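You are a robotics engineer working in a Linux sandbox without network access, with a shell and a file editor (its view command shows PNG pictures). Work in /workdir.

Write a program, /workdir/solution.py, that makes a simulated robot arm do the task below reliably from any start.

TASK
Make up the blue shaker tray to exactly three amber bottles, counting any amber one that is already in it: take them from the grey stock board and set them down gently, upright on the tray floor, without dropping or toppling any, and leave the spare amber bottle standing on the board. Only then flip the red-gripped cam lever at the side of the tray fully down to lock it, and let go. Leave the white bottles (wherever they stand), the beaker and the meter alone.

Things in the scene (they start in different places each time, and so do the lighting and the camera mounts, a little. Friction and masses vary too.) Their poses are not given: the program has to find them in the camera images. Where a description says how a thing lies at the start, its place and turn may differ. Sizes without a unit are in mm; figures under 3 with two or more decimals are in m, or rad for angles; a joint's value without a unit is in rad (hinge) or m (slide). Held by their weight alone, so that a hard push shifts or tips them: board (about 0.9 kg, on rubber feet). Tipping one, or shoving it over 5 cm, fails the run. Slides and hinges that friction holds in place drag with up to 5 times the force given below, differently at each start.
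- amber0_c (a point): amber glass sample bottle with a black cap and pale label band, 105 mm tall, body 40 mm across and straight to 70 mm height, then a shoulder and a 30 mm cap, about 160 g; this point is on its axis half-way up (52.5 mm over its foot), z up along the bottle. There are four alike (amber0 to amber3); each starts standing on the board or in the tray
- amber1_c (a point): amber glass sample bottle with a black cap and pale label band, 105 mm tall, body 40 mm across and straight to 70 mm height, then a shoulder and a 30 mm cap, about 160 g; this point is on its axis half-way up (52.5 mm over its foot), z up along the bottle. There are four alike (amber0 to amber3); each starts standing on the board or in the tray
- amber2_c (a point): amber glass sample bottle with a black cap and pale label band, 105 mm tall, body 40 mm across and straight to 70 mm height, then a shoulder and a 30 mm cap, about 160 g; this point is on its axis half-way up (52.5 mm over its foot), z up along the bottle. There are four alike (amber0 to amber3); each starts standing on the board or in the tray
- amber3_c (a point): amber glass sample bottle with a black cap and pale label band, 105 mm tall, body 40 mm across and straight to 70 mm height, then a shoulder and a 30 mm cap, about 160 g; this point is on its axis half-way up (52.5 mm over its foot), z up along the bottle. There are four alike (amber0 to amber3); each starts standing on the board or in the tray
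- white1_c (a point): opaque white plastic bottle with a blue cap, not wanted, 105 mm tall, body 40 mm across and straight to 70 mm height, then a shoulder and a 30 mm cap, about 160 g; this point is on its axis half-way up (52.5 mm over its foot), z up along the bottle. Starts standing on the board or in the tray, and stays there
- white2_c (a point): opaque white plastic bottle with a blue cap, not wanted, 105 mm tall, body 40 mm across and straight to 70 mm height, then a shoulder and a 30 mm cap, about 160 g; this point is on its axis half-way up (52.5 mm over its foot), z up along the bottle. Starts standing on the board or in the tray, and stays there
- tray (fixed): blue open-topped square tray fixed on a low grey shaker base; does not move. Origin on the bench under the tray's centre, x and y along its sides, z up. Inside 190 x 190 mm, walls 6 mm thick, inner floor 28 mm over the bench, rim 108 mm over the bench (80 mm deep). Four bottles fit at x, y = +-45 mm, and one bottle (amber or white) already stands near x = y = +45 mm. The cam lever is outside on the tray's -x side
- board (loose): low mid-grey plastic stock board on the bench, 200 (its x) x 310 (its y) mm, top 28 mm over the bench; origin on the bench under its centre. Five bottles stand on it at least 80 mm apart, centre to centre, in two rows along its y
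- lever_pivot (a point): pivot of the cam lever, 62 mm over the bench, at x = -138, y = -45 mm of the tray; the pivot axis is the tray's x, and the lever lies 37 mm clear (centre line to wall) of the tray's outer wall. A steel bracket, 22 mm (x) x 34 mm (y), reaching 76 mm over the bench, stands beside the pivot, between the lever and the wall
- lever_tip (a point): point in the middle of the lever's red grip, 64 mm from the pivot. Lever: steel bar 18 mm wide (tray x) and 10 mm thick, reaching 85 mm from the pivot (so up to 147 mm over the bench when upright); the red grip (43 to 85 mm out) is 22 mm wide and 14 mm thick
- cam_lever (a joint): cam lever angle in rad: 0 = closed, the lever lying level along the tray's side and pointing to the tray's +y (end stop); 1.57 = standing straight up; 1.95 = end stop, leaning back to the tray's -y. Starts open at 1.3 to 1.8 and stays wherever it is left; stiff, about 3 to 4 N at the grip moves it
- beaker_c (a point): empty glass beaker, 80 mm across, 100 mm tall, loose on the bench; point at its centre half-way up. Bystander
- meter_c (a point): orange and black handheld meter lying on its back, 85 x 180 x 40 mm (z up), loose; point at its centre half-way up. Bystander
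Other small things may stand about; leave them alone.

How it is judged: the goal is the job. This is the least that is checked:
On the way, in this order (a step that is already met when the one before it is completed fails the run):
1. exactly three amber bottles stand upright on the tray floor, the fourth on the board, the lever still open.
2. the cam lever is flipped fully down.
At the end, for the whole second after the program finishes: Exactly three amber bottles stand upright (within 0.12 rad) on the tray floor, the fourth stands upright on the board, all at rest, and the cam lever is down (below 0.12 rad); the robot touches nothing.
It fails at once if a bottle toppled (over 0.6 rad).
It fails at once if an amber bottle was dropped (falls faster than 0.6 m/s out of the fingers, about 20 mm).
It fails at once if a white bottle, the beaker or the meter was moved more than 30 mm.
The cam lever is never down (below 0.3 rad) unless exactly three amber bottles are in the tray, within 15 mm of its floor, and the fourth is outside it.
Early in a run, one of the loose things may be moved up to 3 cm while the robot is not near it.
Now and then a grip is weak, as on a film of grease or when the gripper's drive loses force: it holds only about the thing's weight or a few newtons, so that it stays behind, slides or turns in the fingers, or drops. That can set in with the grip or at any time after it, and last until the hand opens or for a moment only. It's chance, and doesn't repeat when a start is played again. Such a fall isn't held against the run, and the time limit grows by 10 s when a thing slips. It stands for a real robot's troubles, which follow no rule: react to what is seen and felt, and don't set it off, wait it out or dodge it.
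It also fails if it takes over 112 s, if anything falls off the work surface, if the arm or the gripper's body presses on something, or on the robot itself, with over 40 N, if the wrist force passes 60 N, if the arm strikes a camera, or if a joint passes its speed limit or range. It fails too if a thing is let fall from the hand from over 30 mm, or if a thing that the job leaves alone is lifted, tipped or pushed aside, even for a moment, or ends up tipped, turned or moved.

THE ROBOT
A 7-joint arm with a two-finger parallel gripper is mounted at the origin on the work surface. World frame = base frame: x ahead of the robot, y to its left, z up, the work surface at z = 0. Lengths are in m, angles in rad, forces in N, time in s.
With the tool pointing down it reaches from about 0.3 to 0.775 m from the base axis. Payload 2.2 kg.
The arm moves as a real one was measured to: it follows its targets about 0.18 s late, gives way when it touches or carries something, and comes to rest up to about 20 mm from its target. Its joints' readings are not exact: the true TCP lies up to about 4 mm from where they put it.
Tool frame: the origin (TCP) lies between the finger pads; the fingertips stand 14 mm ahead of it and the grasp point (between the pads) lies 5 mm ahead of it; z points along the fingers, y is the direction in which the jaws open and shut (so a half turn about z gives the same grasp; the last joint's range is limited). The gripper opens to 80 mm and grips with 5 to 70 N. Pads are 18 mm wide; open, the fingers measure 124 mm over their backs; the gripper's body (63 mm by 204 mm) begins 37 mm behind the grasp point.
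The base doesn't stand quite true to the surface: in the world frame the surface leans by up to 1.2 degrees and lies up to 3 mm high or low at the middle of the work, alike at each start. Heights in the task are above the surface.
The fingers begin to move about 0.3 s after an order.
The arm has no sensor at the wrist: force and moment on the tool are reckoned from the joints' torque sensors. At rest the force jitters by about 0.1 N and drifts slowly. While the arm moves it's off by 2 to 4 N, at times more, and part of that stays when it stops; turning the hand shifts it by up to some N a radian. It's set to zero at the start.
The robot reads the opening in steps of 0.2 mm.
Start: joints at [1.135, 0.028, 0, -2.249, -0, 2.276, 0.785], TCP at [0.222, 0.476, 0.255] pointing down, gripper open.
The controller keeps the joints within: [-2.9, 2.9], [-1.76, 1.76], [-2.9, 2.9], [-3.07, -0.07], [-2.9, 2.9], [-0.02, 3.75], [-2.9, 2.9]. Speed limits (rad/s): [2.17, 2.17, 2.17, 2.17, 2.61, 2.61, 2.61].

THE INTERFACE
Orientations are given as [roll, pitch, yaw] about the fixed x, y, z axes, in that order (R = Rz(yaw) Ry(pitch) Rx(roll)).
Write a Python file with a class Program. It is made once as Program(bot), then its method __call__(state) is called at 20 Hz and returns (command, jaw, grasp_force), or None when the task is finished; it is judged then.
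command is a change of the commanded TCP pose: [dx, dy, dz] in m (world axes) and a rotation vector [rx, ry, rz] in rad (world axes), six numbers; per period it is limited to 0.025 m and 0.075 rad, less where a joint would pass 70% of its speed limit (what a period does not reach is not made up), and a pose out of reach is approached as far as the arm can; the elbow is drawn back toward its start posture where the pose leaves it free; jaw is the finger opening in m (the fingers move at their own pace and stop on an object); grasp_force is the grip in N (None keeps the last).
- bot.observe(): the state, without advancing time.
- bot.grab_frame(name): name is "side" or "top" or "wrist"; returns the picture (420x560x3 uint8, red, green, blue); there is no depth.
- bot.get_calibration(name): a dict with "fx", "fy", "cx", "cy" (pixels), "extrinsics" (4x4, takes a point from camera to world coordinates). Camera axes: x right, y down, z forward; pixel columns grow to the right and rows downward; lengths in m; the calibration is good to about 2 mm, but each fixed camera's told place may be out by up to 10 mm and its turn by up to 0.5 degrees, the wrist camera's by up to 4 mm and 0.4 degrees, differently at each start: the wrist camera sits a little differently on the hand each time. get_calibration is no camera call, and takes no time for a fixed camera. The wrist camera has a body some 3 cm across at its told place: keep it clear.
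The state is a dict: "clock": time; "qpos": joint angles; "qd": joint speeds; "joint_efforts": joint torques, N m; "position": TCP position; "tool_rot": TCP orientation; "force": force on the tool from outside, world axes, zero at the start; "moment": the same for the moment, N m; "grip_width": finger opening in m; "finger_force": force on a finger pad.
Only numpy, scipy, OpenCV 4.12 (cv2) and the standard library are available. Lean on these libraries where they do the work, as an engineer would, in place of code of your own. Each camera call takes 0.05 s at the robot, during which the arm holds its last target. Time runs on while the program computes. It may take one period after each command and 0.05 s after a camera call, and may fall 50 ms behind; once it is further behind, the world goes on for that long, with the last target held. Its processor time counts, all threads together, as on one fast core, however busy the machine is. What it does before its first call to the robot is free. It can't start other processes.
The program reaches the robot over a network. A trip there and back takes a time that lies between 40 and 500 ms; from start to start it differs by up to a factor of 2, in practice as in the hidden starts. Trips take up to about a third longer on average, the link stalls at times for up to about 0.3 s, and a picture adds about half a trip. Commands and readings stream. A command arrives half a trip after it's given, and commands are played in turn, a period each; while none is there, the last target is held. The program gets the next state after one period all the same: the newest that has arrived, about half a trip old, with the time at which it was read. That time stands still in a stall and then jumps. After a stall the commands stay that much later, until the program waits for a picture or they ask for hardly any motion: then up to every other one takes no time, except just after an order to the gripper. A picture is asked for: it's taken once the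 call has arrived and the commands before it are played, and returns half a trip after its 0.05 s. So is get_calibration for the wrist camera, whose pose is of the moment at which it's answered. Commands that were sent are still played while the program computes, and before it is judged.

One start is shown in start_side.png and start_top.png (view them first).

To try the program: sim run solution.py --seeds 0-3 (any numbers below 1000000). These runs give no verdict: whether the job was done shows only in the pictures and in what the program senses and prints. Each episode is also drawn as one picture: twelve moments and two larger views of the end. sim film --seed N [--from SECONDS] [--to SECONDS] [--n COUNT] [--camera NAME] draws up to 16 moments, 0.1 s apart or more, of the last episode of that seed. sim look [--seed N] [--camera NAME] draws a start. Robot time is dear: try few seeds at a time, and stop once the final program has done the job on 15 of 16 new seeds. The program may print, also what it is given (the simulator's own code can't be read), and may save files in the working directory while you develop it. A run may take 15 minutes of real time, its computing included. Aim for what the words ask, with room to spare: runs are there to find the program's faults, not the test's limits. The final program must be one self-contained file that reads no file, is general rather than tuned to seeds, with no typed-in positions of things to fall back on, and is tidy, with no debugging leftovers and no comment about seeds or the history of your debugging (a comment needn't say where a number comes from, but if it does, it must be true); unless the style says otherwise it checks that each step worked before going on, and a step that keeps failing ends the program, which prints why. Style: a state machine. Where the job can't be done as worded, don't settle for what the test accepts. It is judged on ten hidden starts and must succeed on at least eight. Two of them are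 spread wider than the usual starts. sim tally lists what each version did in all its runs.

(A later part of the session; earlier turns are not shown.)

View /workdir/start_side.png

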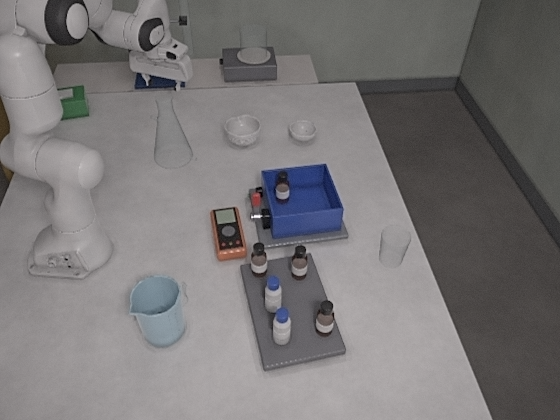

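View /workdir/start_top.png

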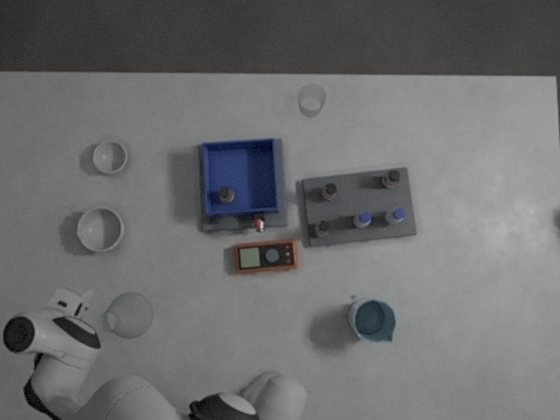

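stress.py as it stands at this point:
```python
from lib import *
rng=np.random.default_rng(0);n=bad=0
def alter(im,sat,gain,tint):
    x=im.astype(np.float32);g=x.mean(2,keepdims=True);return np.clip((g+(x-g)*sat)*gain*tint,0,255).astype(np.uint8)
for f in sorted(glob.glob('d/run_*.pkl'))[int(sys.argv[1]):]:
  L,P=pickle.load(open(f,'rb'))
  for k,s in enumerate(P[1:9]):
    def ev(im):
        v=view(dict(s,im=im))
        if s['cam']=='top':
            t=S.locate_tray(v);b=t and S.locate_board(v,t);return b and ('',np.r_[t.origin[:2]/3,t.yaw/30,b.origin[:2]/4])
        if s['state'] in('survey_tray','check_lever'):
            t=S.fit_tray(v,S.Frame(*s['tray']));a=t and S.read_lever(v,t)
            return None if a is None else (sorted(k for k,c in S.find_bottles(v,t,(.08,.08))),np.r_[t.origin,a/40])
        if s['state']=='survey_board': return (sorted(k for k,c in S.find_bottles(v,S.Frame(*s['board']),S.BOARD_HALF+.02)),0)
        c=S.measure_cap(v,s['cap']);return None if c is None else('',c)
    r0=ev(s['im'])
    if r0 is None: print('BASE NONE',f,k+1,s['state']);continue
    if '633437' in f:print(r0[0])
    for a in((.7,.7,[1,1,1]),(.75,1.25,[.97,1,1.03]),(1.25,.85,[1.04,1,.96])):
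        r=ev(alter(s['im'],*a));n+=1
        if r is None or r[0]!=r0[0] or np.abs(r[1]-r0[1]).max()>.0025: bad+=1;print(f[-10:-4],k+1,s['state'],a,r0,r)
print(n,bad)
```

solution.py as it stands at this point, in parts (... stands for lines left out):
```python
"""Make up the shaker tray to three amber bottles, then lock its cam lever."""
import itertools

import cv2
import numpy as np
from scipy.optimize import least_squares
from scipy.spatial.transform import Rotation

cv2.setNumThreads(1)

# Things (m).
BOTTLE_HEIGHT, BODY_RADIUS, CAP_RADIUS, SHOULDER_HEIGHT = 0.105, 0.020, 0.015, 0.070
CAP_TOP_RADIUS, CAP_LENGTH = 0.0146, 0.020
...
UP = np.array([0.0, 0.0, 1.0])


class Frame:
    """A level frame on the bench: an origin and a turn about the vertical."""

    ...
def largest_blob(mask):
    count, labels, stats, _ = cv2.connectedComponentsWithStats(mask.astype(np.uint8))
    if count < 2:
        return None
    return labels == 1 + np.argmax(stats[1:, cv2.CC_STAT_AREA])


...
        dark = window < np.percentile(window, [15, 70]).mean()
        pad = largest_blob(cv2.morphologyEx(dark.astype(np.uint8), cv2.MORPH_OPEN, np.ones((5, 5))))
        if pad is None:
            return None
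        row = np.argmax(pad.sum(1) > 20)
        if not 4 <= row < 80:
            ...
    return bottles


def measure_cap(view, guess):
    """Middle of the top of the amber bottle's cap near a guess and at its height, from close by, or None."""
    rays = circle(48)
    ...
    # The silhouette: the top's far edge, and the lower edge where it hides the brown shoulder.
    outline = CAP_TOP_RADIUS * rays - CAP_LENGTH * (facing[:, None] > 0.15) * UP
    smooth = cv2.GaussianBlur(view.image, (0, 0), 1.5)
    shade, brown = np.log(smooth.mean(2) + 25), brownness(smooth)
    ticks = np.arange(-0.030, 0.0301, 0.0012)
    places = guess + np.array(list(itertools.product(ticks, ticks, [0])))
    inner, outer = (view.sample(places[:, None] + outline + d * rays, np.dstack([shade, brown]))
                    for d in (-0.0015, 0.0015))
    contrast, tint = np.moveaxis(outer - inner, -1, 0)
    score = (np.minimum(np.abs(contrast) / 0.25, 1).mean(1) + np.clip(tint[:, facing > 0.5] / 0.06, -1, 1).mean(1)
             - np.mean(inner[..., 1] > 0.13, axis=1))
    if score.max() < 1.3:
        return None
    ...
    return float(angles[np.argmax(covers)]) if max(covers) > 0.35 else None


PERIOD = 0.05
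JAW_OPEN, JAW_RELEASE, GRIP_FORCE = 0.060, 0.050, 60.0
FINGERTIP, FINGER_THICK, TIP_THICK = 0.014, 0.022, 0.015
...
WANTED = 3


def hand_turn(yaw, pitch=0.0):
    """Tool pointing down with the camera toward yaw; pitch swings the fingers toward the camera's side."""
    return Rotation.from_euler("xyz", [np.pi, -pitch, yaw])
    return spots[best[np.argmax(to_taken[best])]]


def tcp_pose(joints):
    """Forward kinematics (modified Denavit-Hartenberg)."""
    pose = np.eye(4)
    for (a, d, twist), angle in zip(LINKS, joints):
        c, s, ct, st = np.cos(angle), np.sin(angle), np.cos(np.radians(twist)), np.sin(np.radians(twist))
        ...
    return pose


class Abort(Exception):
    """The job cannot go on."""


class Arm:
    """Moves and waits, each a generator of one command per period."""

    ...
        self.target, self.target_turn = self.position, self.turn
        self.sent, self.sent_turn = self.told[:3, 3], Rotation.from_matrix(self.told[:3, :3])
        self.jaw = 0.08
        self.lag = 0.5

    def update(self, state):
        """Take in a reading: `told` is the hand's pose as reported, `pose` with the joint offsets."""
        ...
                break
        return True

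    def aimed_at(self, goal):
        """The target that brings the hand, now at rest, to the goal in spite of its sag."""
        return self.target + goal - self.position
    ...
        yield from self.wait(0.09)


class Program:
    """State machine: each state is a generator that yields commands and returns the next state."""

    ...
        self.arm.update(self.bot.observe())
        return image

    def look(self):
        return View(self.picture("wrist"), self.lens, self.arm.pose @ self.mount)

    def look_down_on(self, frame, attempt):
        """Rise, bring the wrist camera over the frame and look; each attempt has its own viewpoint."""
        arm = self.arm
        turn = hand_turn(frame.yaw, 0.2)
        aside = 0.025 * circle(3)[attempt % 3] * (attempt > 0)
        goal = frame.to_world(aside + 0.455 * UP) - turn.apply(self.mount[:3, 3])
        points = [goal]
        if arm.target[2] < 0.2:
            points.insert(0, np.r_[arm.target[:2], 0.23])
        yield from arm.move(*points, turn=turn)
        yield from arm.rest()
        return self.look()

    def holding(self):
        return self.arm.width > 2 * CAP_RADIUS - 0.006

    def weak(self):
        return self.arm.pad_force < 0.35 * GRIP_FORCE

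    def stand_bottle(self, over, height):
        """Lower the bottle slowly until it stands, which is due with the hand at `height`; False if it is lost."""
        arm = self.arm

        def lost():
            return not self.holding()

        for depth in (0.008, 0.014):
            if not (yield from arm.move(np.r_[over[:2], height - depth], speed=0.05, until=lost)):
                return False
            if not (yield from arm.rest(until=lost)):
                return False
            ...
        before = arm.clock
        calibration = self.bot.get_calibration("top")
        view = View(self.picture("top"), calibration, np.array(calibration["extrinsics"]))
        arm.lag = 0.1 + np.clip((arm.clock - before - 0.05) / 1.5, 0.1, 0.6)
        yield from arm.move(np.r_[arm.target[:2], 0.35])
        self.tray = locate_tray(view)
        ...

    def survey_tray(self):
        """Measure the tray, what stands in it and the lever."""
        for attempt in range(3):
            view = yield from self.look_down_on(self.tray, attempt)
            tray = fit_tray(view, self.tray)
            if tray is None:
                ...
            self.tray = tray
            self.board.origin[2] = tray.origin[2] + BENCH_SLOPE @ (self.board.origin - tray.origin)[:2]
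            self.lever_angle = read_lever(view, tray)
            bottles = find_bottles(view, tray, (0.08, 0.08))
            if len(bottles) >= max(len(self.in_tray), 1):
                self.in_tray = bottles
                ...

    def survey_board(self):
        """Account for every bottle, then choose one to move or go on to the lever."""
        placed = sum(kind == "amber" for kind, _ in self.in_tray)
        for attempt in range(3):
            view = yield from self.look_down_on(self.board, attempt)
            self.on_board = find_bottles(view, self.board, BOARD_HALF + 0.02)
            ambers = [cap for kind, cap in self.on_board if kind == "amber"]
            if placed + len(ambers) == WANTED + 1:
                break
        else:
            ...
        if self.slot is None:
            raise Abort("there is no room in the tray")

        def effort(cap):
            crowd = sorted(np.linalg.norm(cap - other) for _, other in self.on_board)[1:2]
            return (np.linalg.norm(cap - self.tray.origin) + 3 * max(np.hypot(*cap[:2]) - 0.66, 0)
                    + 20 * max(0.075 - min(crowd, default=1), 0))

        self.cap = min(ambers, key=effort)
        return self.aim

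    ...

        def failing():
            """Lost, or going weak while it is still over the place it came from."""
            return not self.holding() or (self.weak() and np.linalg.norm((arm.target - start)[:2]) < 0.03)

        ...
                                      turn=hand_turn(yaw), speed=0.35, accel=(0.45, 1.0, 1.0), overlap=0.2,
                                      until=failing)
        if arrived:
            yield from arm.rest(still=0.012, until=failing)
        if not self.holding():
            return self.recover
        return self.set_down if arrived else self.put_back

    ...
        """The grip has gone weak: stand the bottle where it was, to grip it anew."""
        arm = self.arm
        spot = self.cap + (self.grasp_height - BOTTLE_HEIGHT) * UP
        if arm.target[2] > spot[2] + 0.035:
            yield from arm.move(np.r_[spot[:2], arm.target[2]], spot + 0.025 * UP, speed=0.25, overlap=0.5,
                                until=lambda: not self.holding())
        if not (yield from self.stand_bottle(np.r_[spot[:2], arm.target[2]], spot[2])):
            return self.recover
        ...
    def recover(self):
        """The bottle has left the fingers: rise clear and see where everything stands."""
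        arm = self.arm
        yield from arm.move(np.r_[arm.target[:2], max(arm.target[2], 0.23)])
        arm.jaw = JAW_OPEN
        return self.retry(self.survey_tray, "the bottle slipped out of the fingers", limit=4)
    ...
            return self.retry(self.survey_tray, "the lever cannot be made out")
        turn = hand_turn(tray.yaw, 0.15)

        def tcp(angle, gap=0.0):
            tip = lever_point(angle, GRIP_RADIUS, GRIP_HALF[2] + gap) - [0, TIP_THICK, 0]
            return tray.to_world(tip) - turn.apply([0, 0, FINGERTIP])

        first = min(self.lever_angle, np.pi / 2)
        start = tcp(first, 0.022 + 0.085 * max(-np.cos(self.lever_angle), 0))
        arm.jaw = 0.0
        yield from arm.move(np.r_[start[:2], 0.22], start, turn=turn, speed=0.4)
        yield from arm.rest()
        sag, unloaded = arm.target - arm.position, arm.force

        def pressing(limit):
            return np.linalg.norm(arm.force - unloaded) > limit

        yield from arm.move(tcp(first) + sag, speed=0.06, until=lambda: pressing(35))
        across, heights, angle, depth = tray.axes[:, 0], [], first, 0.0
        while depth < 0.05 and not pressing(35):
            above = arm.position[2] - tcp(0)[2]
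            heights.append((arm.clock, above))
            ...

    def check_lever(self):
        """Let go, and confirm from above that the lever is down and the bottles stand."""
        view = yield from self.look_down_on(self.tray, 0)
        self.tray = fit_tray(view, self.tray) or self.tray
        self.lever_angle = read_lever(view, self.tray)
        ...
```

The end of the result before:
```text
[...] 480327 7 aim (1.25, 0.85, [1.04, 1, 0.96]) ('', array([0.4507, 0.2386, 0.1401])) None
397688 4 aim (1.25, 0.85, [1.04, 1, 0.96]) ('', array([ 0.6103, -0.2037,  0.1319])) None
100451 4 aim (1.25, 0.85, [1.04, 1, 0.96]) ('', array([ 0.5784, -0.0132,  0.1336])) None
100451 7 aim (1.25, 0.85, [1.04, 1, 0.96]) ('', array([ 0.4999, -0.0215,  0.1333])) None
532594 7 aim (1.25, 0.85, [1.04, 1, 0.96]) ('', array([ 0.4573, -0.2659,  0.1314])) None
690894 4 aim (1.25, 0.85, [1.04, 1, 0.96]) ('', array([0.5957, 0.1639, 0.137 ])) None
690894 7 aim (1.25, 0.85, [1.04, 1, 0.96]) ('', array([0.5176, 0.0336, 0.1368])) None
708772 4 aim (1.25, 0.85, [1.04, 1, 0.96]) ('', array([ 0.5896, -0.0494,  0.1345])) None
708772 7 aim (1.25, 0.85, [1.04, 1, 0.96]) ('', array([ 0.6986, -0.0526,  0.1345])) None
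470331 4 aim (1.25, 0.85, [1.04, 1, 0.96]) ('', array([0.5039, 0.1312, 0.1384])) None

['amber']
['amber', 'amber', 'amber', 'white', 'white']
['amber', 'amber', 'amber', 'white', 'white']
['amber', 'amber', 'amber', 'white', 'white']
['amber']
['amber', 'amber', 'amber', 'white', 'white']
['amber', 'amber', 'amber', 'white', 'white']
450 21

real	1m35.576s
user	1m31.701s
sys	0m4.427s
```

```bash
cd /workdir; python3 - <<'E'
import re
s=open('solution.py').read()
def rep(a,b):
    global s
    assert s.count(a)==1,(a,s.count(a)); s=s.replace(a,b)
def between(a,b,new):
    global s
    i=s.index(a);j=s.index(b,i);s=s[:i]+new+s[j:]
s=re.sub(r'\n *print\("(touch|press|lever)".*','',s)
between('"""Make up','import itertools','''"""Make up the shaker tray to three amber bottles, then lock its cam lever.

The overhead camera finds the tray and the board roughly; the wrist camera measures everything
else. Bottles are carried by their caps. The states and their usual order:

    locate -> survey_tray -> survey_board -> aim -> grasp -> carry -> set_down -> survey_tray ...
                             survey_board -> flip_lever -> check_lever -> end

A weak grip leads to put_back, a lost bottle to recover. Lengths are in m, angles in rad.
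"""
''')
between("PERIOD = 0.05","def hand_turn","# Planning\n\n")
between("# Things (m).","class Frame",'''# The things.
WANTED = 3
BOTTLE_HEIGHT, BODY_RADIUS = 0.105, 0.020
CAP_RADIUS, CAP_TOP_RADIUS, CAP_LENGTH = 0.015, 0.0146, 0.020
FLOOR_HEIGHT, RIM_HEIGHT = 0.028, 0.108  # the tray's floor and the board's top are equally high
CAP_HEIGHT = FLOOR_HEIGHT + BOTTLE_HEIGHT
TRAY_INNER, TRAY_OUTER = 0.095, 0.101  # half sizes
BOARD_HALF = np.array([0.100, 0.155])
PIVOT = np.array([-0.138, -0.045, 0.062])  # tray frame
GRIP_RADIUS, GRIP_ROUNDING = 0.064, 0.0015  # the lever's red grip
GRIP_HALF = np.array([0.011, 0.021, 0.007])  # its half width, length and thickness

# The robot.
PERIOD = 0.05
LINKS = ((0, 0.333, 0), (0, 0, -90), (0, 0.316, 90), (0.0825, 0, 90),
         (-0.0825, 0.384, -90), (0, 0, 90), (0.088, 0.2056, 90))  # a, d, twist in degrees
FINGERTIP, FINGER_THICK, TIP_THICK = 0.014, 0.022, 0.015
PAD_CORNERS = np.array([0.006, 0.0, 0.0146])  # midway between the pads' tip corners, tool frame
# Calibration of this robot, from a bundle adjustment of wrist-camera views.
JOINT_OFFSETS = np.array([-0.002, -0.002, -0.003, -0.0015, 0.024, -0.0025, -0.044])
BENCH_SLOPE = np.array([0.003, 0.0135])  # rise per m along x and y

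# The handling.
JAW_OPEN, JAW_RELEASE, GRIP_FORCE = 0.060, 0.050, 60.0
GRASP_DEPTH, HOVER = 0.0035, 0.050  # TCP under and over a cap's top
CARRY = 0.138  # lift that clears the other caps even if the bottle has slid in the fingers
CLEAR_HEIGHT = 0.23  # TCP height at which the empty hand is over bottles and lever
VIEWPOINTS = ((0, 0, 0.455), (0.025, 0.02, 0.50), (-0.02, -0.03, 0.49))  # camera over tray or board
LEVER_FORCE_LIMIT = 35.0

UP = np.array([0.0, 0.0, 1.0])


# Vision

''')
rep("    shade, brown = np.log(smooth.mean(2) + 25), brownness(smooth)\n","    shade, brown = np.log(smooth.mean(2) + 25), brownness(smooth)\n    brown -= np.median(brown[::4, ::4])\n")
rep("inner[..., 1] > 0.13","inner[..., 1] > 0.09")
rep("def tcp_pose(","# Motion\n\ndef tcp_pose(")
rep('''class Abort(Exception):
    """The job cannot go on."""


''','')
rep("class Program:",'''# The task

class Abort(Exception):
    """The job cannot go on."""


class Program:''')
rep('''    def aimed_at(''','''    def regain_track(self):
        """At rest in free air: if the controller fell short of the commands, count on from where the hand is."""
        if np.linalg.norm(self.position - self.target) > 0.012:
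            self.target, self.sent = self.position, self.told[:3, 3]

    def aimed_at(''')
between("    def look(self)","    def holding",'''    def look(self):
        """A wrist view, taken again if the hand was not still."""
        for _ in range(3):
            before = self.arm.position
            image = self.picture("wrist")
            if np.linalg.norm(self.arm.position - before) < 0.003:
                break
        return View(image, self.lens, self.arm.pose @ self.mount)

    def look_down_on(self, frame, viewpoint):
        """Rise, bring the wrist camera to a viewpoint over the frame and look."""
        arm = self.arm
        turn = hand_turn(frame.yaw, 0.2)
        points = [frame.to_world(viewpoint) - turn.apply(self.mount[:3, 3])]
        if arm.target[2] < CLEAR_HEIGHT - 0.02:
            points.insert(0, np.r_[arm.target[:2], CLEAR_HEIGHT])
        yield from arm.move(*points, turn=turn)
        yield from arm.rest()
        view = self.look()
        arm.regain_track()
        return view

    # Handling

''')
s=s.replace("for attempt in range(3):\n            view = yield from self.look_down_on(self.tray, attempt)","for viewpoint in VIEWPOINTS:\n            view = yield from self.look_down_on(self.tray, viewpoint)")
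s=s.replace("for attempt in range(3):\n            view = yield from self.look_down_on(self.board, attempt)","for viewpoint in VIEWPOINTS:\n            view = yield from self.look_down_on(self.board, viewpoint)")
between("    def holding","    def weak",'''    def lost(self):
        return self.arm.width < 2 * CAP_RADIUS - 0.006

''')
rep('''        arm = self.arm

        def lost():
            return not self.holding()

''','''        arm = self.arm
''')
s=s.replace("until=lost","until=self.lost").replace("until=lambda: not self.holding()","until=self.lost").replace("not self.holding()","self.lost()")
rep("            yield from arm.rest(still=0.012, until=failing)\n","            yield from arm.rest(still=0.012, until=failing)\n            arm.regain_track()\n")
rep("spot + 0.025 * UP, speed=0.25, overlap=0.5,\n                                until","spot + 0.03 * UP, speed=0.25, overlap=0.5,\n                                until")
rep("arm.target[2] > spot[2] + 0.035","arm.target[2] > spot[2] + 0.04")
rep("max(arm.target[2], 0.23)","max(arm.target[2], CLEAR_HEIGHT)")
rep("np.r_[start[:2], 0.22]","np.r_[start[:2], CLEAR_HEIGHT]")
rep('''        def pressing(limit):
            return np.linalg.norm(arm.force - unloaded) > limit
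''','''        def jammed():
            return np.linalg.norm(arm.force - unloaded) > LEVER_FORCE_LIMIT
''')
rep("until=lambda: pressing(35))\n","until=jammed)\n        # Follow the lever's arc, then sink the target further, as the arm gives way, until the stop is felt.\n")
rep("not pressing(35)","not jammed()")
rep("        def tcp(angle, gap=0.0):\n","        def tcp(angle, gap=0.0):\n            \"\"\"Where the hand is with the fingertips' leading edge `gap` off the grip.\"\"\"\n")
rep("        arm.lag = 0.1 +","        # A picture takes one and a half network trips and 0.05 s.\n        arm.lag = 0.1 +")
rep("        self.lag = 0.5\n","        self.lag = 0.5  # s from giving a command until the readings show its effect\n")
between("        view = yield from self.look_down_on(self.tray, 0)","\x00" if 0 else "        return None\n",'''        doubt = None
        for viewpoint in VIEWPOINTS:
            view = yield from self.look_down_on(self.tray, viewpoint)
            self.tray = fit_tray(view, self.tray) or self.tray
            self.lever_angle = read_lever(view, self.tray)
            if self.lever_angle is None:
                doubt = "the lever cannot be made out"
            elif self.lever_angle > 0.07:
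                return self.retry(self.flip_lever, "the lever is not fully down", limit=2)
            elif len(ambers(find_bottles(view, self.tray, TRAY_SEARCH))) != WANTED:
                doubt = "three amber bottles are not seen in the locked tray"
            else:
                return None
        raise Abort(doubt)
''')
assert s.endswith("        return None\n"); s=s[:-len("        return None\n")]
rep("find_bottles(view, tray, (0.08, 0.08))","find_bottles(view, tray, TRAY_SEARCH)")
rep("BOARD_HALF + 0.02)","BOARD_SEARCH)")
rep("LEVER_FORCE_LIMIT = 35.0","TRAY_SEARCH, BOARD_SEARCH = (0.08, 0.08), BOARD_HALF + 0.02  # half sizes searched for caps\nLEVER_FORCE_LIMIT = 35.0")
rep('''placed = sum(kind == "amber" for kind, _ in self.in_tray)''','placed = len(ambers(self.in_tray))')
rep('''            ambers = [cap for kind, cap in self.on_board if kind == "amber"]
            if placed + len(ambers) ==''','''            if placed + len(ambers(self.on_board)) ==''')
rep("min(ambers, key","min(ambers(self.on_board), key")
rep("def measure_cap(",'''def ambers(bottles):
    return [cap for kind, cap in bottles if kind == "amber"]


def measure_cap(''')
rep("        def effort(cap):\n","        def effort(cap):\n            \"\"\"Favours a bottle that is near the tray, well within reach and free of neighbours.\"\"\"\n")
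open('solution.py','w').write(s)
E
cat solution.py; python3 stress.py -12
```

```text
"""Make up the shaker tray to three amber bottles, then lock its cam lever.

The overhead camera finds the tray and the board roughly; the wrist camera measures everything
else. Bottles are carried by their caps. The states and their usual order:

    locate -> survey_tray -> survey_board -> aim -> grasp -> carry -> set_down -> survey_tray ...
                             survey_board -> flip_lever -> check_lever -> end

A weak grip leads to put_back, a lost bottle to recover. Lengths are in m, angles in rad.
"""
import itertools

import cv2
import numpy as np
from scipy.optimize import least_squares
from scipy.spatial.transform import Rotation

cv2.setNumThreads(1)

# The things.
WANTED = 3
BOTTLE_HEIGHT, BODY_RADIUS = 0.105, 0.020
CAP_RADIUS, CAP_TOP_RADIUS, CAP_LENGTH = 0.015, 0.0146, 0.020
FLOOR_HEIGHT, RIM_HEIGHT = 0.028, 0.108  # the tray's floor and the board's top are equally high
CAP_HEIGHT = FLOOR_HEIGHT + BOTTLE_HEIGHT
TRAY_INNER, TRAY_OUTER = 0.095, 0.101  # half sizes
BOARD_HALF = np.array([0.100, 0.155])
PIVOT = np.array([-0.138, -0.045, 0.062])  # tray frame
GRIP_RADIUS, GRIP_ROUNDING = 0.064, 0.0015  # the lever's red grip
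GRIP_HALF = np.array([0.011, 0.021, 0.007])  # its half width, length and thickness

# The robot.
PERIOD = 0.05
LINKS = ((0, 0.333, 0), (0, 0, -90), (0, 0.316, 90), (0.0825, 0, 90),
         (-0.0825, 0.384, -90), (0, 0, 90), (0.088, 0.2056, 90))  # a, d, twist in degrees
FINGERTIP, FINGER_THICK, TIP_THICK = 0.014, 0.022, 0.015
PAD_CORNERS = np.array([0.006, 0.0, 0.0146])  # midway between the pads' tip corners, tool frame
# Calibration of this robot, from a bundle adjustment of wrist-camera views.
JOINT_OFFSETS = np.array([-0.002, -0.002, -0.003, -0.0015, 0.024, -0.0025, -0.044])
BENCH_SLOPE = np.array([0.003, 0.0135])  # rise per m along x and y

# The handling.
JAW_OPEN, JAW_RELEASE, GRIP_FORCE = 0.060, 0.050, 60.0
GRASP_DEPTH, HOVER = 0.0035, 0.050  # TCP under and over a cap's top
CARRY = 0.138  # lift that clears the other caps even if the bottle has slid in the fingers
CLEAR_HEIGHT = 0.23  # TCP height at which the empty hand is over bottles and lever
VIEWPOINTS = ((0, 0, 0.455), (0.025, 0.02, 0.50), (-0.02, -0.03, 0.49))  # camera over tray or board
TRAY_SEARCH, BOARD_SEARCH = (0.08, 0.08), BOARD_HALF + 0.02  # half sizes searched for caps
LEVER_FORCE_LIMIT = 35.0

UP = np.array([0.0, 0.0, 1.0])


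# Vision

class Frame:
    """A level frame on the bench: an origin and a turn about the vertical."""

    def __init__(self, origin, yaw):
        self.origin, self.yaw = np.array(origin, float), float(yaw)
        c, s = np.cos(yaw), np.sin(yaw)
        self.axes = np.array([[c, -s, 0], [s, c, 0], [0, 0, 1]])

    def to_world(self, points):
        return np.asarray(points) @ self.axes.T + self.origin

    def to_local(self, points):
        return (np.asarray(points) - self.origin) @ self.axes


class View:
    """A picture with the pinhole camera that took it."""

    def __init__(self, image, calibration, pose):
        self.image = image.astype(np.float32)
        c = calibration
        self.K = np.array([[c["fx"], 0, c["cx"]], [0, c["fy"], c["cy"]], [0, 0, 1]])
        self.axes, self.eye = pose[:3, :3], pose[:3, 3]

    def project(self, points):
        q = (np.asarray(points) - self.eye) @ self.axes @ self.K.T
        return q[..., :2] / q[..., 2:]

    def on_plane(self, pixels, z):
        pixels = np.asarray(pixels, float)
        rays = np.c_[pixels, np.ones(len(pixels))] @ np.linalg.inv(self.K).T @ self.axes.T
        return self.eye + rays * (z - self.eye[2]) / rays[:, 2:]

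    def sample(self, points, image=None):
        """Colours at world points, given as an (n, m, 3) array."""
        pixels = self.project(points).astype(np.float32)
        image = self.image if image is None else image
        return cv2.remap(image, pixels, None, cv2.INTER_LINEAR, borderMode=cv2.BORDER_REPLICATE)

    def plan(self, frame, half, z, step):
        """Plan view of the level plane z over a frame, and the world point of each cell."""
        xs, ys = (np.arange(-h, h + step / 2, step) for h in half)
        grid = np.stack(np.meshgrid(xs, ys, [z], indexing="ij"), -1)[:, :, 0]
        points = frame.to_world(grid)
        pixels_per_cell = step * self.K[0, 0] / (self.eye[2] - points[0, 0, 2])
        return self.sample(points, cv2.GaussianBlur(self.image, (0, 0), 0.5 * pixels_per_cell)), points


def blueness(rgb):
    return (rgb[..., 2] - np.maximum(rgb[..., 0], rgb[..., 1])) / (rgb[..., 2] + 15)


def redness(rgb):
    r, g, b = np.moveaxis(rgb, -1, 0)
    return (r - g - 2 * np.maximum(g - b, 0)) / (r + 15)


def brownness(rgb):
    return (rgb[..., 0] - rgb[..., 2]) / (rgb[..., 0] + 15)


def largest_blob(mask):
    count, labels, stats, _ = cv2.connectedComponentsWithStats(mask.astype(np.uint8))
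    if count < 2:
        return None
    return labels == 1 + np.argmax(stats[1:, cv2.CC_STAT_AREA])


def circle(count):
    a = np.arange(count) * 2 * np.pi / count
    return np.c_[np.cos(a), np.sin(a), np.zeros(count)]


def edge_peaks(strength, offsets):
    """Offset and height of each row's peak, to a fraction of a sample."""
    k = np.clip(strength.argmax(1), 1, strength.shape[1] - 2)
    a, b, c = (strength[np.arange(len(k)), k + i] for i in (-1, 0, 1))
    shift = np.clip(0.5 * (a - c) / np.minimum(a - 2 * b + c, -1e-9), -1, 1)
    return offsets[k] + shift * (offsets[1] - offsets[0]), b


def find_pad_corners(image):
    """Pixels of the inner tip corners of the two wide-open black pads, or None."""
    grey = cv2.GaussianBlur(image.max(2).astype(np.float32), (0, 0), 1.0)
    corners = []
    for first, last, side in ((130, 229, 1), (559, 460, -1)):
        window = grey[290:400, first:last + side:side]
        dark = window < np.percentile(window, [15, 70]).mean()
        pad = largest_blob(cv2.morphologyEx(dark.astype(np.uint8), cv2.MORPH_OPEN, np.ones((5, 5))))
        if pad is None:
            return None
        row = np.argmax(pad.sum(1) > 20)
        if not 4 <= row < 80:
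            return None
        col = pad.shape[1] - 1 - np.argmax(pad[row + 7, ::-1])
        if not 25 <= col < 94:
            return None
        steps = np.arange(9) - 3.5
        down = np.maximum(-np.diff(window[row - 4:row + 6, col - 25:col - 8].mean(1)), 1e-3)
        across = np.maximum(np.diff(window[row + 5:row + 10, col - 4:col + 6].mean(0)), 1e-3)
        corners.append([first + side * (col + np.average(steps, weights=across ** 2)),
                        290 + row + np.average(steps, weights=down ** 2)])
    return np.array(corners)


def mount_error(image, calibration, mount, opening):
    """Shift of the wrist camera from its told place on the hand, judged by the pads, or None."""
    corners = find_pad_corners(image)
    if corners is None:
        return None
    c = calibration
    depth = c["fx"] * opening / (corners[1, 0] - corners[0, 0])
    u, v = corners.mean(0)
    seen = depth * np.array([(u - c["cx"]) / c["fx"], (v - c["cy"]) / c["fy"], 1])
    shift = PAD_CORNERS - mount[:3, :3] @ seen - mount[:3, 3]
    return shift if np.linalg.norm(shift) < 0.007 else None


def tray_outline(view):
    """Frame of the square that holds the largest blue patch (its turn is modulo 90 degrees)."""
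    blue = largest_blob(blueness(cv2.GaussianBlur(view.image, (0, 0), 1.0)) > 0.16)
    if blue is None:
        return None
    hull = cv2.convexHull(cv2.findNonZero(blue.astype(np.uint8)))[:, 0]
    centre, size, angle = cv2.minAreaRect(view.on_plane(hull, RIM_HEIGHT)[:, :2].astype(np.float32))
    if np.abs(np.array(size) - 2 * TRAY_OUTER).max() > 0.05:
        return None
    return Frame([*centre, 0], np.radians(angle))


def locate_tray(view):
    """Rough tray frame from overhead; the red grip tells which side is its -x."""
    outline = tray_outline(view)
    if outline is None:
        return None

    def red_at_lever(frame):
        spot = Frame(frame.to_world(PIVOT * [1, 1, 0]), frame.yaw)
        return redness(view.plan(spot, (0.025, 0.045), PIVOT[2] + 0.064, 0.002)[0]).max()

    turns = (outline.yaw + np.arange(4) * np.pi / 2 + np.pi) % (2 * np.pi) - np.pi
    return max((Frame(outline.origin, yaw) for yaw in turns), key=red_at_lever)


def locate_board(view, tray):
    """Rough board frame from overhead: the rectangle of its size that is darker inside on all sides."""
    step = 0.008
    plan, points = view.plan(Frame([0.55, 0, 0], 0), (0.42, 0.75), FLOOR_HEIGHT, step)
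    shade = cv2.GaussianBlur(np.log(plan.mean(2) + 10), (0, 0), 0.6)
    allowed = np.linalg.norm((points - tray.origin)[..., :2], axis=2) > 0.2
    slopes = [cv2.Sobel(shade, cv2.CV_32F, *d) / 8 for d in ((0, 1), (1, 0))]
    length = np.hypot(*slopes) + 0.05
    slopes = [s / length for s in slopes]
    reach = 24
    best = (0, None)
    for yaw in np.radians(np.arange(-90, 90, 5)):
        axes = Frame([0, 0, 0], yaw).axes[:2, :2].T
        kernels = np.zeros((2, 2 * reach + 1, 2 * reach + 1), np.float32)
        for axis, sign in itertools.product((0, 1), (-1, 1)):
            along = np.linspace(-0.9, 0.9, 20)[:, None] * BOARD_HALF[1 - axis] * axes[1 - axis]
            i, j = (np.rint((sign * BOARD_HALF[axis] * axes[axis] + along) / step).astype(int) + reach).T
            kernels[:, i, j] = sign * axes[axis][:, None] / 80
        score = allowed * sum(cv2.filter2D(s, -1, k, borderType=cv2.BORDER_CONSTANT) for s, k in zip(slopes, kernels))
        cell = np.unravel_index(score.argmax(), score.shape)
        if score[cell] > best[0]:
            best = (score[cell], Frame([*points[cell][:2], 0], yaw))
    return best[1] if best[0] > 0.25 else None


def fit_tray(view, tray):
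    """Tray frame, height included, fitted to the outer edge of its rim from above, or None."""
    outline = tray_outline(view)
    if outline is None:
        return None
    turn = (outline.yaw - tray.yaw + np.pi / 4) % (np.pi / 2) - np.pi / 4
    pose = np.array([*outline.origin, tray.yaw + turn])
    normals = np.repeat(circle(4), 15, 0)
    along = np.tile(np.linspace(-0.085, 0.085, 15), 4)[:, None] * np.cross(UP, normals)
    for reach in (0.010, 0.005):
        frame = Frame(pose[:3], pose[3])
        offsets = np.arange(-reach, reach, 0.0004)
        rim = normals * TRAY_OUTER + along + RIM_HEIGHT * UP
        across = view.sample(frame.to_world(rim[:, None] + offsets[:, None] * normals[:, None]))
        blue = cv2.GaussianBlur(across[..., 2] - across[..., 0], (15, 1), 2.5)
        shift, strength = edge_peaks(-np.gradient(blue, axis=1), offsets)
        found = strength > 1.5
        if found.sum() < 36:
            return None
        pixels = view.project(frame.to_world(rim + shift[:, None] * normals))[found]

        def misses(p):
            local = Frame(p[:3], p[3]).to_local(view.on_plane(pixels, p[2] + RIM_HEIGHT))
            return (local * normals[found]).sum(1) - TRAY_OUTER

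        fit = least_squares(misses, pose, loss="cauchy", f_scale=0.0007, x_scale=[1, 1, 1, 10])
        pose = fit.x
    if np.median(np.abs(fit.fun)) > 0.0015 or abs(pose[2]) > 0.02:
        return None
    return Frame(pose[:3], pose[3])


def bottle_kind(view, cap):
    """'amber' or 'white' by the colours of the cap and of what is seen round it, else None."""
    top = np.median(view.sample((cap + 0.008 * circle(16))[None])[0], axis=0)
    drops = np.array([0.032, 0.038, 0.07, 0.095])[:, None, None] * UP
    body = (cap + 0.018 * circle(24) - drops).reshape(-1, 3)
    beside = np.linalg.norm(view.on_plane(view.project(body), cap[2]) - cap, axis=1) > CAP_RADIUS + 0.001
    if beside.sum() < 8:
        beside[:24] = True
    body = view.sample(body[beside][None])[0]
    paler = np.percentile(body[:, 0], 75) > 1.1 * top[0]
    warmer = np.percentile(brownness(body), 75) - brownness(top)
    if blueness(top) > 0.14:
        return "white" if warmer > 0.2 else None
    return "amber" if paler or warmer > 0.05 else None


def cap_candidates(view, frame, half):
    """Places over a frame where a cap's top may lie, as (score, point), best first."""
    step = 0.001
    radius = round(CAP_RADIUS / step)
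    plan, points = view.plan(frame, np.array(half) + CAP_RADIUS, CAP_HEIGHT, step)
    shade = cv2.GaussianBlur(np.log(plan + 25), (0, 0), 0.8)
    dx, dy = (cv2.Sobel(shade, cv2.CV_32F, *d) / 8 for d in ((0, 1), (1, 0)))
    rows, cols = np.array(plan.shape[:2]) - 2 * radius

    def clipped(slope):
        return np.minimum(np.maximum.reduce(cv2.split(np.abs(slope))) / 0.05, 1)

    ring = np.zeros((rows, cols), np.float32)
    for nx, ny, _ in circle(32)[:16].astype(np.float32):
        edge = clipped(nx * dx + ny * dy) - 0.5 * clipped(nx * dy - ny * dx)
        for sign in (-1, 1):
            i, j = (radius + round(sign * CAP_TOP_RADIUS / step * n) for n in (nx, ny))
            ring += edge[i:i + rows, j:j + cols] / 32
    disc = cv2.getStructuringElement(cv2.MORPH_ELLIPSE, (21, 21)).astype(np.float32)
    coarse = np.hypot(*(cv2.GaussianBlur(d, (0, 0), 1.2) for d in (dx, dy)))
    clutter = cv2.filter2D(clipped(0.6 * coarse), -1, disc / disc.sum())
    score = ring - clutter[radius:-radius, radius:-radius]
    peaks = np.argwhere((score > 0.45) & (score == cv2.dilate(score, np.ones((9, 9)))))
    return sorted(((score[i, j], points[i + radius, j + radius]) for i, j in peaks), key=lambda c: -c[0])


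def find_bottles(view, frame, half):
    """Standing bottles over a part of a frame, as (kind, middle of the cap's top), clearest first."""
    bottles = []
    for score, cap in cap_candidates(view, frame, half):
        if all(np.linalg.norm(cap - other) > 1.8 * BODY_RADIUS for _, other in bottles):
            kind = bottle_kind(view, cap)
            if kind:
                bottles.append((kind, cap))
    return bottles


def ambers(bottles):
    return [cap for kind, cap in bottles if kind == "amber"]


def measure_cap(view, guess):
    """Middle of the top of the amber bottle's cap near a guess and at its height, from close by, or None."""
    rays = circle(48)
    toward_eye = (view.eye - guess) * [1, 1, 0]
    facing = rays @ toward_eye / np.linalg.norm(toward_eye)
    # The silhouette: the top's far edge, and the lower edge where it hides the brown shoulder.
    outline = CAP_TOP_RADIUS * rays - CAP_LENGTH * (facing[:, None] > 0.15) * UP
    smooth = cv2.GaussianBlur(view.image, (0, 0), 1.5)
    shade, brown = np.log(smooth.mean(2) + 25), brownness(smooth)
    brown -= np.median(brown[::4, ::4])
    ticks = np.arange(-0.030, 0.0301, 0.0012)
    places = guess + np.array(list(itertools.product(ticks, ticks, [0])))
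    inner, outer = (view.sample(places[:, None] + outline + d * rays, np.dstack([shade, brown]))
                    for d in (-0.0015, 0.0015))
    contrast, tint = np.moveaxis(outer - inner, -1, 0)
    score = (np.minimum(np.abs(contrast) / 0.25, 1).mean(1) + np.clip(tint[:, facing > 0.5] / 0.06, -1, 1).mean(1)
             - np.mean(inner[..., 1] > 0.09, axis=1))
    if score.max() < 1.3:
        return None
    cap = places[score.argmax()]
< truncated lines 334-510 >
...t there."""
        self.jaw = opening
        return not (yield from self.wait(self.lag + 1.5, lambda: self.width > opening - 0.003))

    def close_jaw(self):
        """Close the fingers until they press on something or meet."""
        self.jaw = 0.0
        yield from self.wait(self.lag + 1.5, lambda: self.pad_force > 0.8 * GRIP_FORCE or self.width < 0.005)
        yield from self.wait(0.09)


# The task

class Abort(Exception):
    """The job cannot go on."""


class Program:
    """State machine: each state is a generator that yields commands and returns the next state."""

    def __init__(self, bot):
        self.bot = bot
        self.arm = None
        self.lens = self.mount = None
        self.tray = self.board = None
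        self.in_tray, self.on_board = [], []
        self.cap = self.doubted = self.slot = self.lever_angle = None
        self.grasp_yaw = self.grasp_height = 0.0
        self.failures = {}
        self.commands = self.run()

    def __call__(self, state):
        if self.arm is None:
            self.arm = Arm(state)
        if state["clock"] >= self.arm.clock:
            self.arm.update(state)
        command = next(self.commands, None)
        return None if command is None else (command, self.arm.jaw, GRIP_FORCE)

    def run(self):
        state = self.locate
        try:
            while state:
                print(f"{self.arm.clock:5.1f} s  {state.__name__}")
                state = yield from state()
            print("Done: three amber bottles in the tray, the spare on the board, lever locked.")
        except Abort as reason:
            print(f"Stopped: {reason}.")

    def retry(self, state, reason, limit=3):
        """Count a failed step and name the state to go on with; too many end the program."""
        self.failures[reason] = self.failures.get(reason, 0) + 1
        if self.failures[reason] > limit:
            raise Abort(reason)
        print(f"         {reason}; trying again")
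        return state

    # Seeing

    def picture(self, camera):
        image = self.bot.grab_frame(camera)
        self.arm.update(self.bot.observe())
        return image

    def look(self):
        """A wrist view, taken again if the hand was not still."""
        for _ in range(3):
            before = self.arm.position
            image = self.picture("wrist")
            if np.linalg.norm(self.arm.position - before) < 0.003:
                break
        return View(image, self.lens, self.arm.pose @ self.mount)

    def look_down_on(self, frame, viewpoint):
        """Rise, bring the wrist camera to a viewpoint over the frame and look."""
        arm = self.arm
        turn = hand_turn(frame.yaw, 0.2)
        points = [frame.to_world(viewpoint) - turn.apply(self.mount[:3, 3])]
        if arm.target[2] < CLEAR_HEIGHT - 0.02:
            points.insert(0, np.r_[arm.target[:2], CLEAR_HEIGHT])
        yield from arm.move(*points, turn=turn)
        yield from arm.rest()
        view = self.look()
        arm.regain_track()
        return view

    # Handling

    def lost(self):
        return self.arm.width < 2 * CAP_RADIUS - 0.006

    def weak(self):
        return self.arm.pad_force < 0.35 * GRIP_FORCE

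    def stand_bottle(self, over, height):
        """Lower the bottle slowly until it stands, which is due with the hand at `height`; False if it is lost."""
        arm = self.arm
        for depth in (0.008, 0.014):
            if not (yield from arm.move(np.r_[over[:2], height - depth], speed=0.05, until=self.lost)):
                return False
            if not (yield from arm.rest(until=self.lost)):
                return False
            held_up = arm.position[2] - arm.target[2] > 0.003
            slid_in_fingers = arm.position[2] < height - 0.006
            if held_up or slid_in_fingers:
                yield from arm.move(np.r_[arm.target[:2], arm.position[2] + 0.002])
                return True
        raise Abort("the bottle does not come to stand")

    # States

    def locate(self):
        """Calibrate the wrist camera on the hand and find the tray and the board from overhead."""
        arm = self.arm
        self.lens = self.bot.get_calibration("wrist")
        self.mount = np.linalg.inv(arm.told) @ self.lens["extrinsics"]
        image = self.picture("wrist")
        shift = mount_error(image, self.lens, self.mount, arm.width)
        if shift is not None:
            self.mount[:3, 3] += shift
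        before = arm.clock
        calibration = self.bot.get_calibration("top")
        view = View(self.picture("top"), calibration, np.array(calibration["extrinsics"]))
        # A picture takes one and a half network trips and 0.05 s.
        arm.lag = 0.1 + np.clip((arm.clock - before - 0.05) / 1.5, 0.1, 0.6)
        yield from arm.move(np.r_[arm.target[:2], 0.35])
        self.tray = locate_tray(view)
        self.board = self.tray and locate_board(view, self.tray)
        if self.board is None:
            yield from arm.rest()
            return self.retry(self.locate, "the tray or the board is not in sight")
        arm.jaw = JAW_OPEN
        return self.survey_tray

    def survey_tray(self):
        """Measure the tray, what stands in it and the lever."""
        for viewpoint in VIEWPOINTS:
            view = yield from self.look_down_on(self.tray, viewpoint)
            tray = fit_tray(view, self.tray)
            if tray is None:
                continue
            self.tray = tray
            self.board.origin[2] = tray.origin[2] + BENCH_SLOPE @ (self.board.origin - tray.origin)[:2]
            self.lever_angle = read_lever(view, tray)
            bottles = find_bottles(view, tray, TRAY_SEARCH)
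            if len(bottles) >= max(len(self.in_tray), 1):
                self.in_tray = bottles
                return self.survey_board
        raise Abort("the tray and its bottles cannot be made out")

    def survey_board(self):
        """Account for every bottle, then choose one to move or go on to the lever."""
        placed = len(ambers(self.in_tray))
        for viewpoint in VIEWPOINTS:
            view = yield from self.look_down_on(self.board, viewpoint)
            self.on_board = find_bottles(view, self.board, BOARD_SEARCH)
            if placed + len(ambers(self.on_board)) == WANTED + 1:
                break
        else:
            return self.retry(self.survey_tray, "not all four amber bottles are seen standing", limit=1)
        if placed == WANTED:
            return self.flip_lever
        if placed > WANTED:
            raise Abort("the tray holds too many amber bottles")
        self.slot = choose_slot([self.tray.to_local(cap) for _, cap in self.in_tray], WANTED - placed)
        if self.slot is None:
            raise Abort("there is no room in the tray")

        def effort(cap):
            """Favours a bottle that is near the tray, well within reach and free of neighbours."""
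            crowd = sorted(np.linalg.norm(cap - other) for _, other in self.on_board)[1:2]
            return (np.linalg.norm(cap - self.tray.origin) + 3 * max(np.hypot(*cap[:2]) - 0.66, 0)
                    + 20 * max(0.075 - min(crowd, default=1), 0))

        self.cap = min(ambers(self.on_board), key=effort)
        return self.aim

    def aim(self):
        """Hover over the chosen bottle and measure its cap from close by."""
        arm = self.arm
        others = [cap for _, cap in self.on_board if np.linalg.norm((cap - self.cap)[:2]) > 0.035]
        self.grasp_yaw = roomiest_yaw(self.cap, others, self.tray.yaw, JAW_OPEN)
        arm.jaw = JAW_OPEN
        yield from arm.move(self.cap + (HOVER + 0.04) * UP, self.cap + HOVER * UP,
                            turn=hand_turn(self.grasp_yaw), overlap=0.7)
        yield from arm.rest()
        cap = measure_cap(self.look(), self.cap)
        if cap is not None and np.linalg.norm(cap - self.cap) < 0.006:
            self.cap = cap
        elif self.doubted is None or np.linalg.norm(self.doubted - self.cap) > 0.004:
            # A second survey that finds it in the same place overrules the close look.
            self.doubted = self.cap
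            return self.retry(self.survey_board, "the bottle is not where it was seen")
        return self.grasp

    def grasp(self):
        """Lower the open fingers round the cap and close them."""
        arm = self.arm
        goal = self.cap - GRASP_DEPTH * UP
        target, unloaded = arm.aimed_at(goal), arm.force

        def blocked():
            return np.linalg.norm(arm.force - unloaded) > 12

        arrived = yield from arm.move(np.r_[target[:2], arm.target[2] - 0.015], target,
                                      speed=0.12, overlap=0.9, until=blocked)
        arrived = arrived and (yield from arm.rest(until=blocked))
        if arrived:
            yield from arm.home_in(goal, [0.0025, 0.0018, 0.0022], until=blocked)
        if not arrived or np.linalg.norm(goal - arm.position) > 0.005:
            return self.retry(self.survey_board, "the fingers did not get round the cap")
        yield from arm.close_jaw()
        if abs(arm.width - 2 * CAP_RADIUS) > 0.005:
            yield from arm.open_jaw(JAW_OPEN)
            return self.retry(self.survey_board, "the fingers did not close on the cap")
        self.grasp_height = arm.position[2] - self.cap[2] + BOTTLE_HEIGHT
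        return self.carry

    def carry(self):
        """Lift the bottle over the other caps and bring it over its place in the tray."""
        arm = self.arm
        spot = self.tray.to_world([*self.slot, FLOOR_HEIGHT + self.grasp_height])
        yaw = roomiest_yaw(spot, [cap for _, cap in self.in_tray], self.tray.yaw, JAW_RELEASE)
        start = arm.target
        height = max(start[2], spot[2]) + CARRY

        def failing():
            """Lost, or going weak while it is still over the place it came from."""
            return self.lost() or (self.weak() and np.linalg.norm((arm.target - start)[:2]) < 0.03)

        arrived = yield from arm.move(np.r_[start[:2], height], np.r_[spot[:2], height], spot + 0.033 * UP,
                                      turn=hand_turn(yaw), speed=0.35, accel=(0.45, 1.0, 1.0), overlap=0.2,
                                      until=failing)
        if arrived:
            yield from arm.rest(still=0.012, until=failing)
            arm.regain_track()
        if self.lost():
            return self.recover
        return self.set_down if arrived else self.put_back

    def put_back(self):
        """The grip has gone weak: stand the bottle where it was, to grip it anew."""
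        arm = self.arm
        spot = self.cap + (self.grasp_height - BOTTLE_HEIGHT) * UP
        if arm.target[2] > spot[2] + 0.04:
            yield from arm.move(np.r_[spot[:2], arm.target[2]], spot + 0.03 * UP, speed=0.25, overlap=0.5,
                                until=self.lost)
        if not (yield from self.stand_bottle(np.r_[spot[:2], arm.target[2]], spot[2])):
            return self.recover
        yield from arm.open_jaw(JAW_OPEN)
        return self.retry(self.survey_board, "the grip was weak", limit=5)

    def set_down(self):
        """Stand the bottle on the tray floor and let go."""
        arm = self.arm
        spot = self.tray.to_world([*self.slot, FLOOR_HEIGHT + self.grasp_height])
        if not (yield from self.stand_bottle(arm.aimed_at(spot), spot[2])):
            return self.recover
        if not (yield from arm.open_jaw(JAW_RELEASE)):
            raise Abort("the fingers do not open")
        return self.survey_tray

    def recover(self):
        """The bottle has left the fingers: rise clear and see where everything stands."""
        arm = self.arm
        yield from arm.move(np.r_[arm.target[:2], max(arm.target[2], CLEAR_HEIGHT)])
        arm.jaw = JAW_OPEN
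        return self.retry(self.survey_tray, "the bottle slipped out of the fingers", limit=4)

    def flip_lever(self):
        """Push the lever over with the shut fingers and press it onto its stop."""
        arm, tray = self.arm, self.tray
        if self.lever_angle is None:
            return self.retry(self.survey_tray, "the lever cannot be made out")
        turn = hand_turn(tray.yaw, 0.15)

        def tcp(angle, gap=0.0):
            """Where the hand is with the fingertips' leading edge `gap` off the grip."""
            tip = lever_point(angle, GRIP_RADIUS, GRIP_HALF[2] + gap) - [0, TIP_THICK, 0]
            return tray.to_world(tip) - turn.apply([0, 0, FINGERTIP])

        first = min(self.lever_angle, np.pi / 2)
        start = tcp(first, 0.022 + 0.085 * max(-np.cos(self.lever_angle), 0))
        arm.jaw = 0.0
        yield from arm.move(np.r_[start[:2], CLEAR_HEIGHT], start, turn=turn, speed=0.4)
        yield from arm.rest()
        sag, unloaded = arm.target - arm.position, arm.force

        def jammed():
            return np.linalg.norm(arm.force - unloaded) > LEVER_FORCE_LIMIT

        yield from arm.move(tcp(first) + sag, speed=0.06, until=jammed)
        # Follow the lever's arc, then sink the target further, as the arm gives way, until the stop is felt.
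        across, heights, angle, depth = tray.axes[:, 0], [], first, 0.0
        while depth < 0.05 and not jammed():
            above = arm.position[2] - tcp(0)[2]
            heights.append((arm.clock, above))
            earlier = [z for clock, z in heights if clock < arm.clock - 0.22]
            if above < -0.008 or (angle == 0 and above < 0.004 and earlier[-1] - above < 0.0004):
                break
            astray = across @ (start - arm.position)
            sag += 0.06 * across * (astray - np.clip(astray, -0.003, 0.003))
            if angle > 0:
                angle = max(angle - 0.03, 0)
            else:
                depth += 0.0015 if above > 0.015 else 0.0007
            yield arm.step(tcp(angle) + sag - depth * UP)
        yield from arm.move(tcp(0) + 0.02 * UP, speed=0.15)
        return self.check_lever

    def check_lever(self):
        """Let go, and confirm from above that the lever is down and the bottles stand."""
        doubt = None
        for viewpoint in VIEWPOINTS:
            view = yield from self.look_down_on(self.tray, viewpoint)
            self.tray = fit_tray(view, self.tray) or self.tray
            self.lever_angle = read_lever(view, self.tray)
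            if self.lever_angle is None:
                doubt = "the lever cannot be made out"
            elif self.lever_angle > 0.07:
                return self.retry(self.flip_lever, "the lever is not fully down", limit=2)
            elif len(ambers(find_bottles(view, self.tray, TRAY_SEARCH))) != WANTED:
                doubt = "three amber bottles are not seen in the locked tray"
            else:
                return None
        raise Abort(doubt)

['amber']
['amber', 'amber', 'amber', 'white', 'white']
['amber', 'amber', 'amber', 'white', 'white']
['amber', 'amber', 'amber', 'white', 'white']
['amber']
['amber', 'amber', 'amber', 'white', 'white']
['amber', 'amber', 'amber', 'white', 'white']
285 0
```

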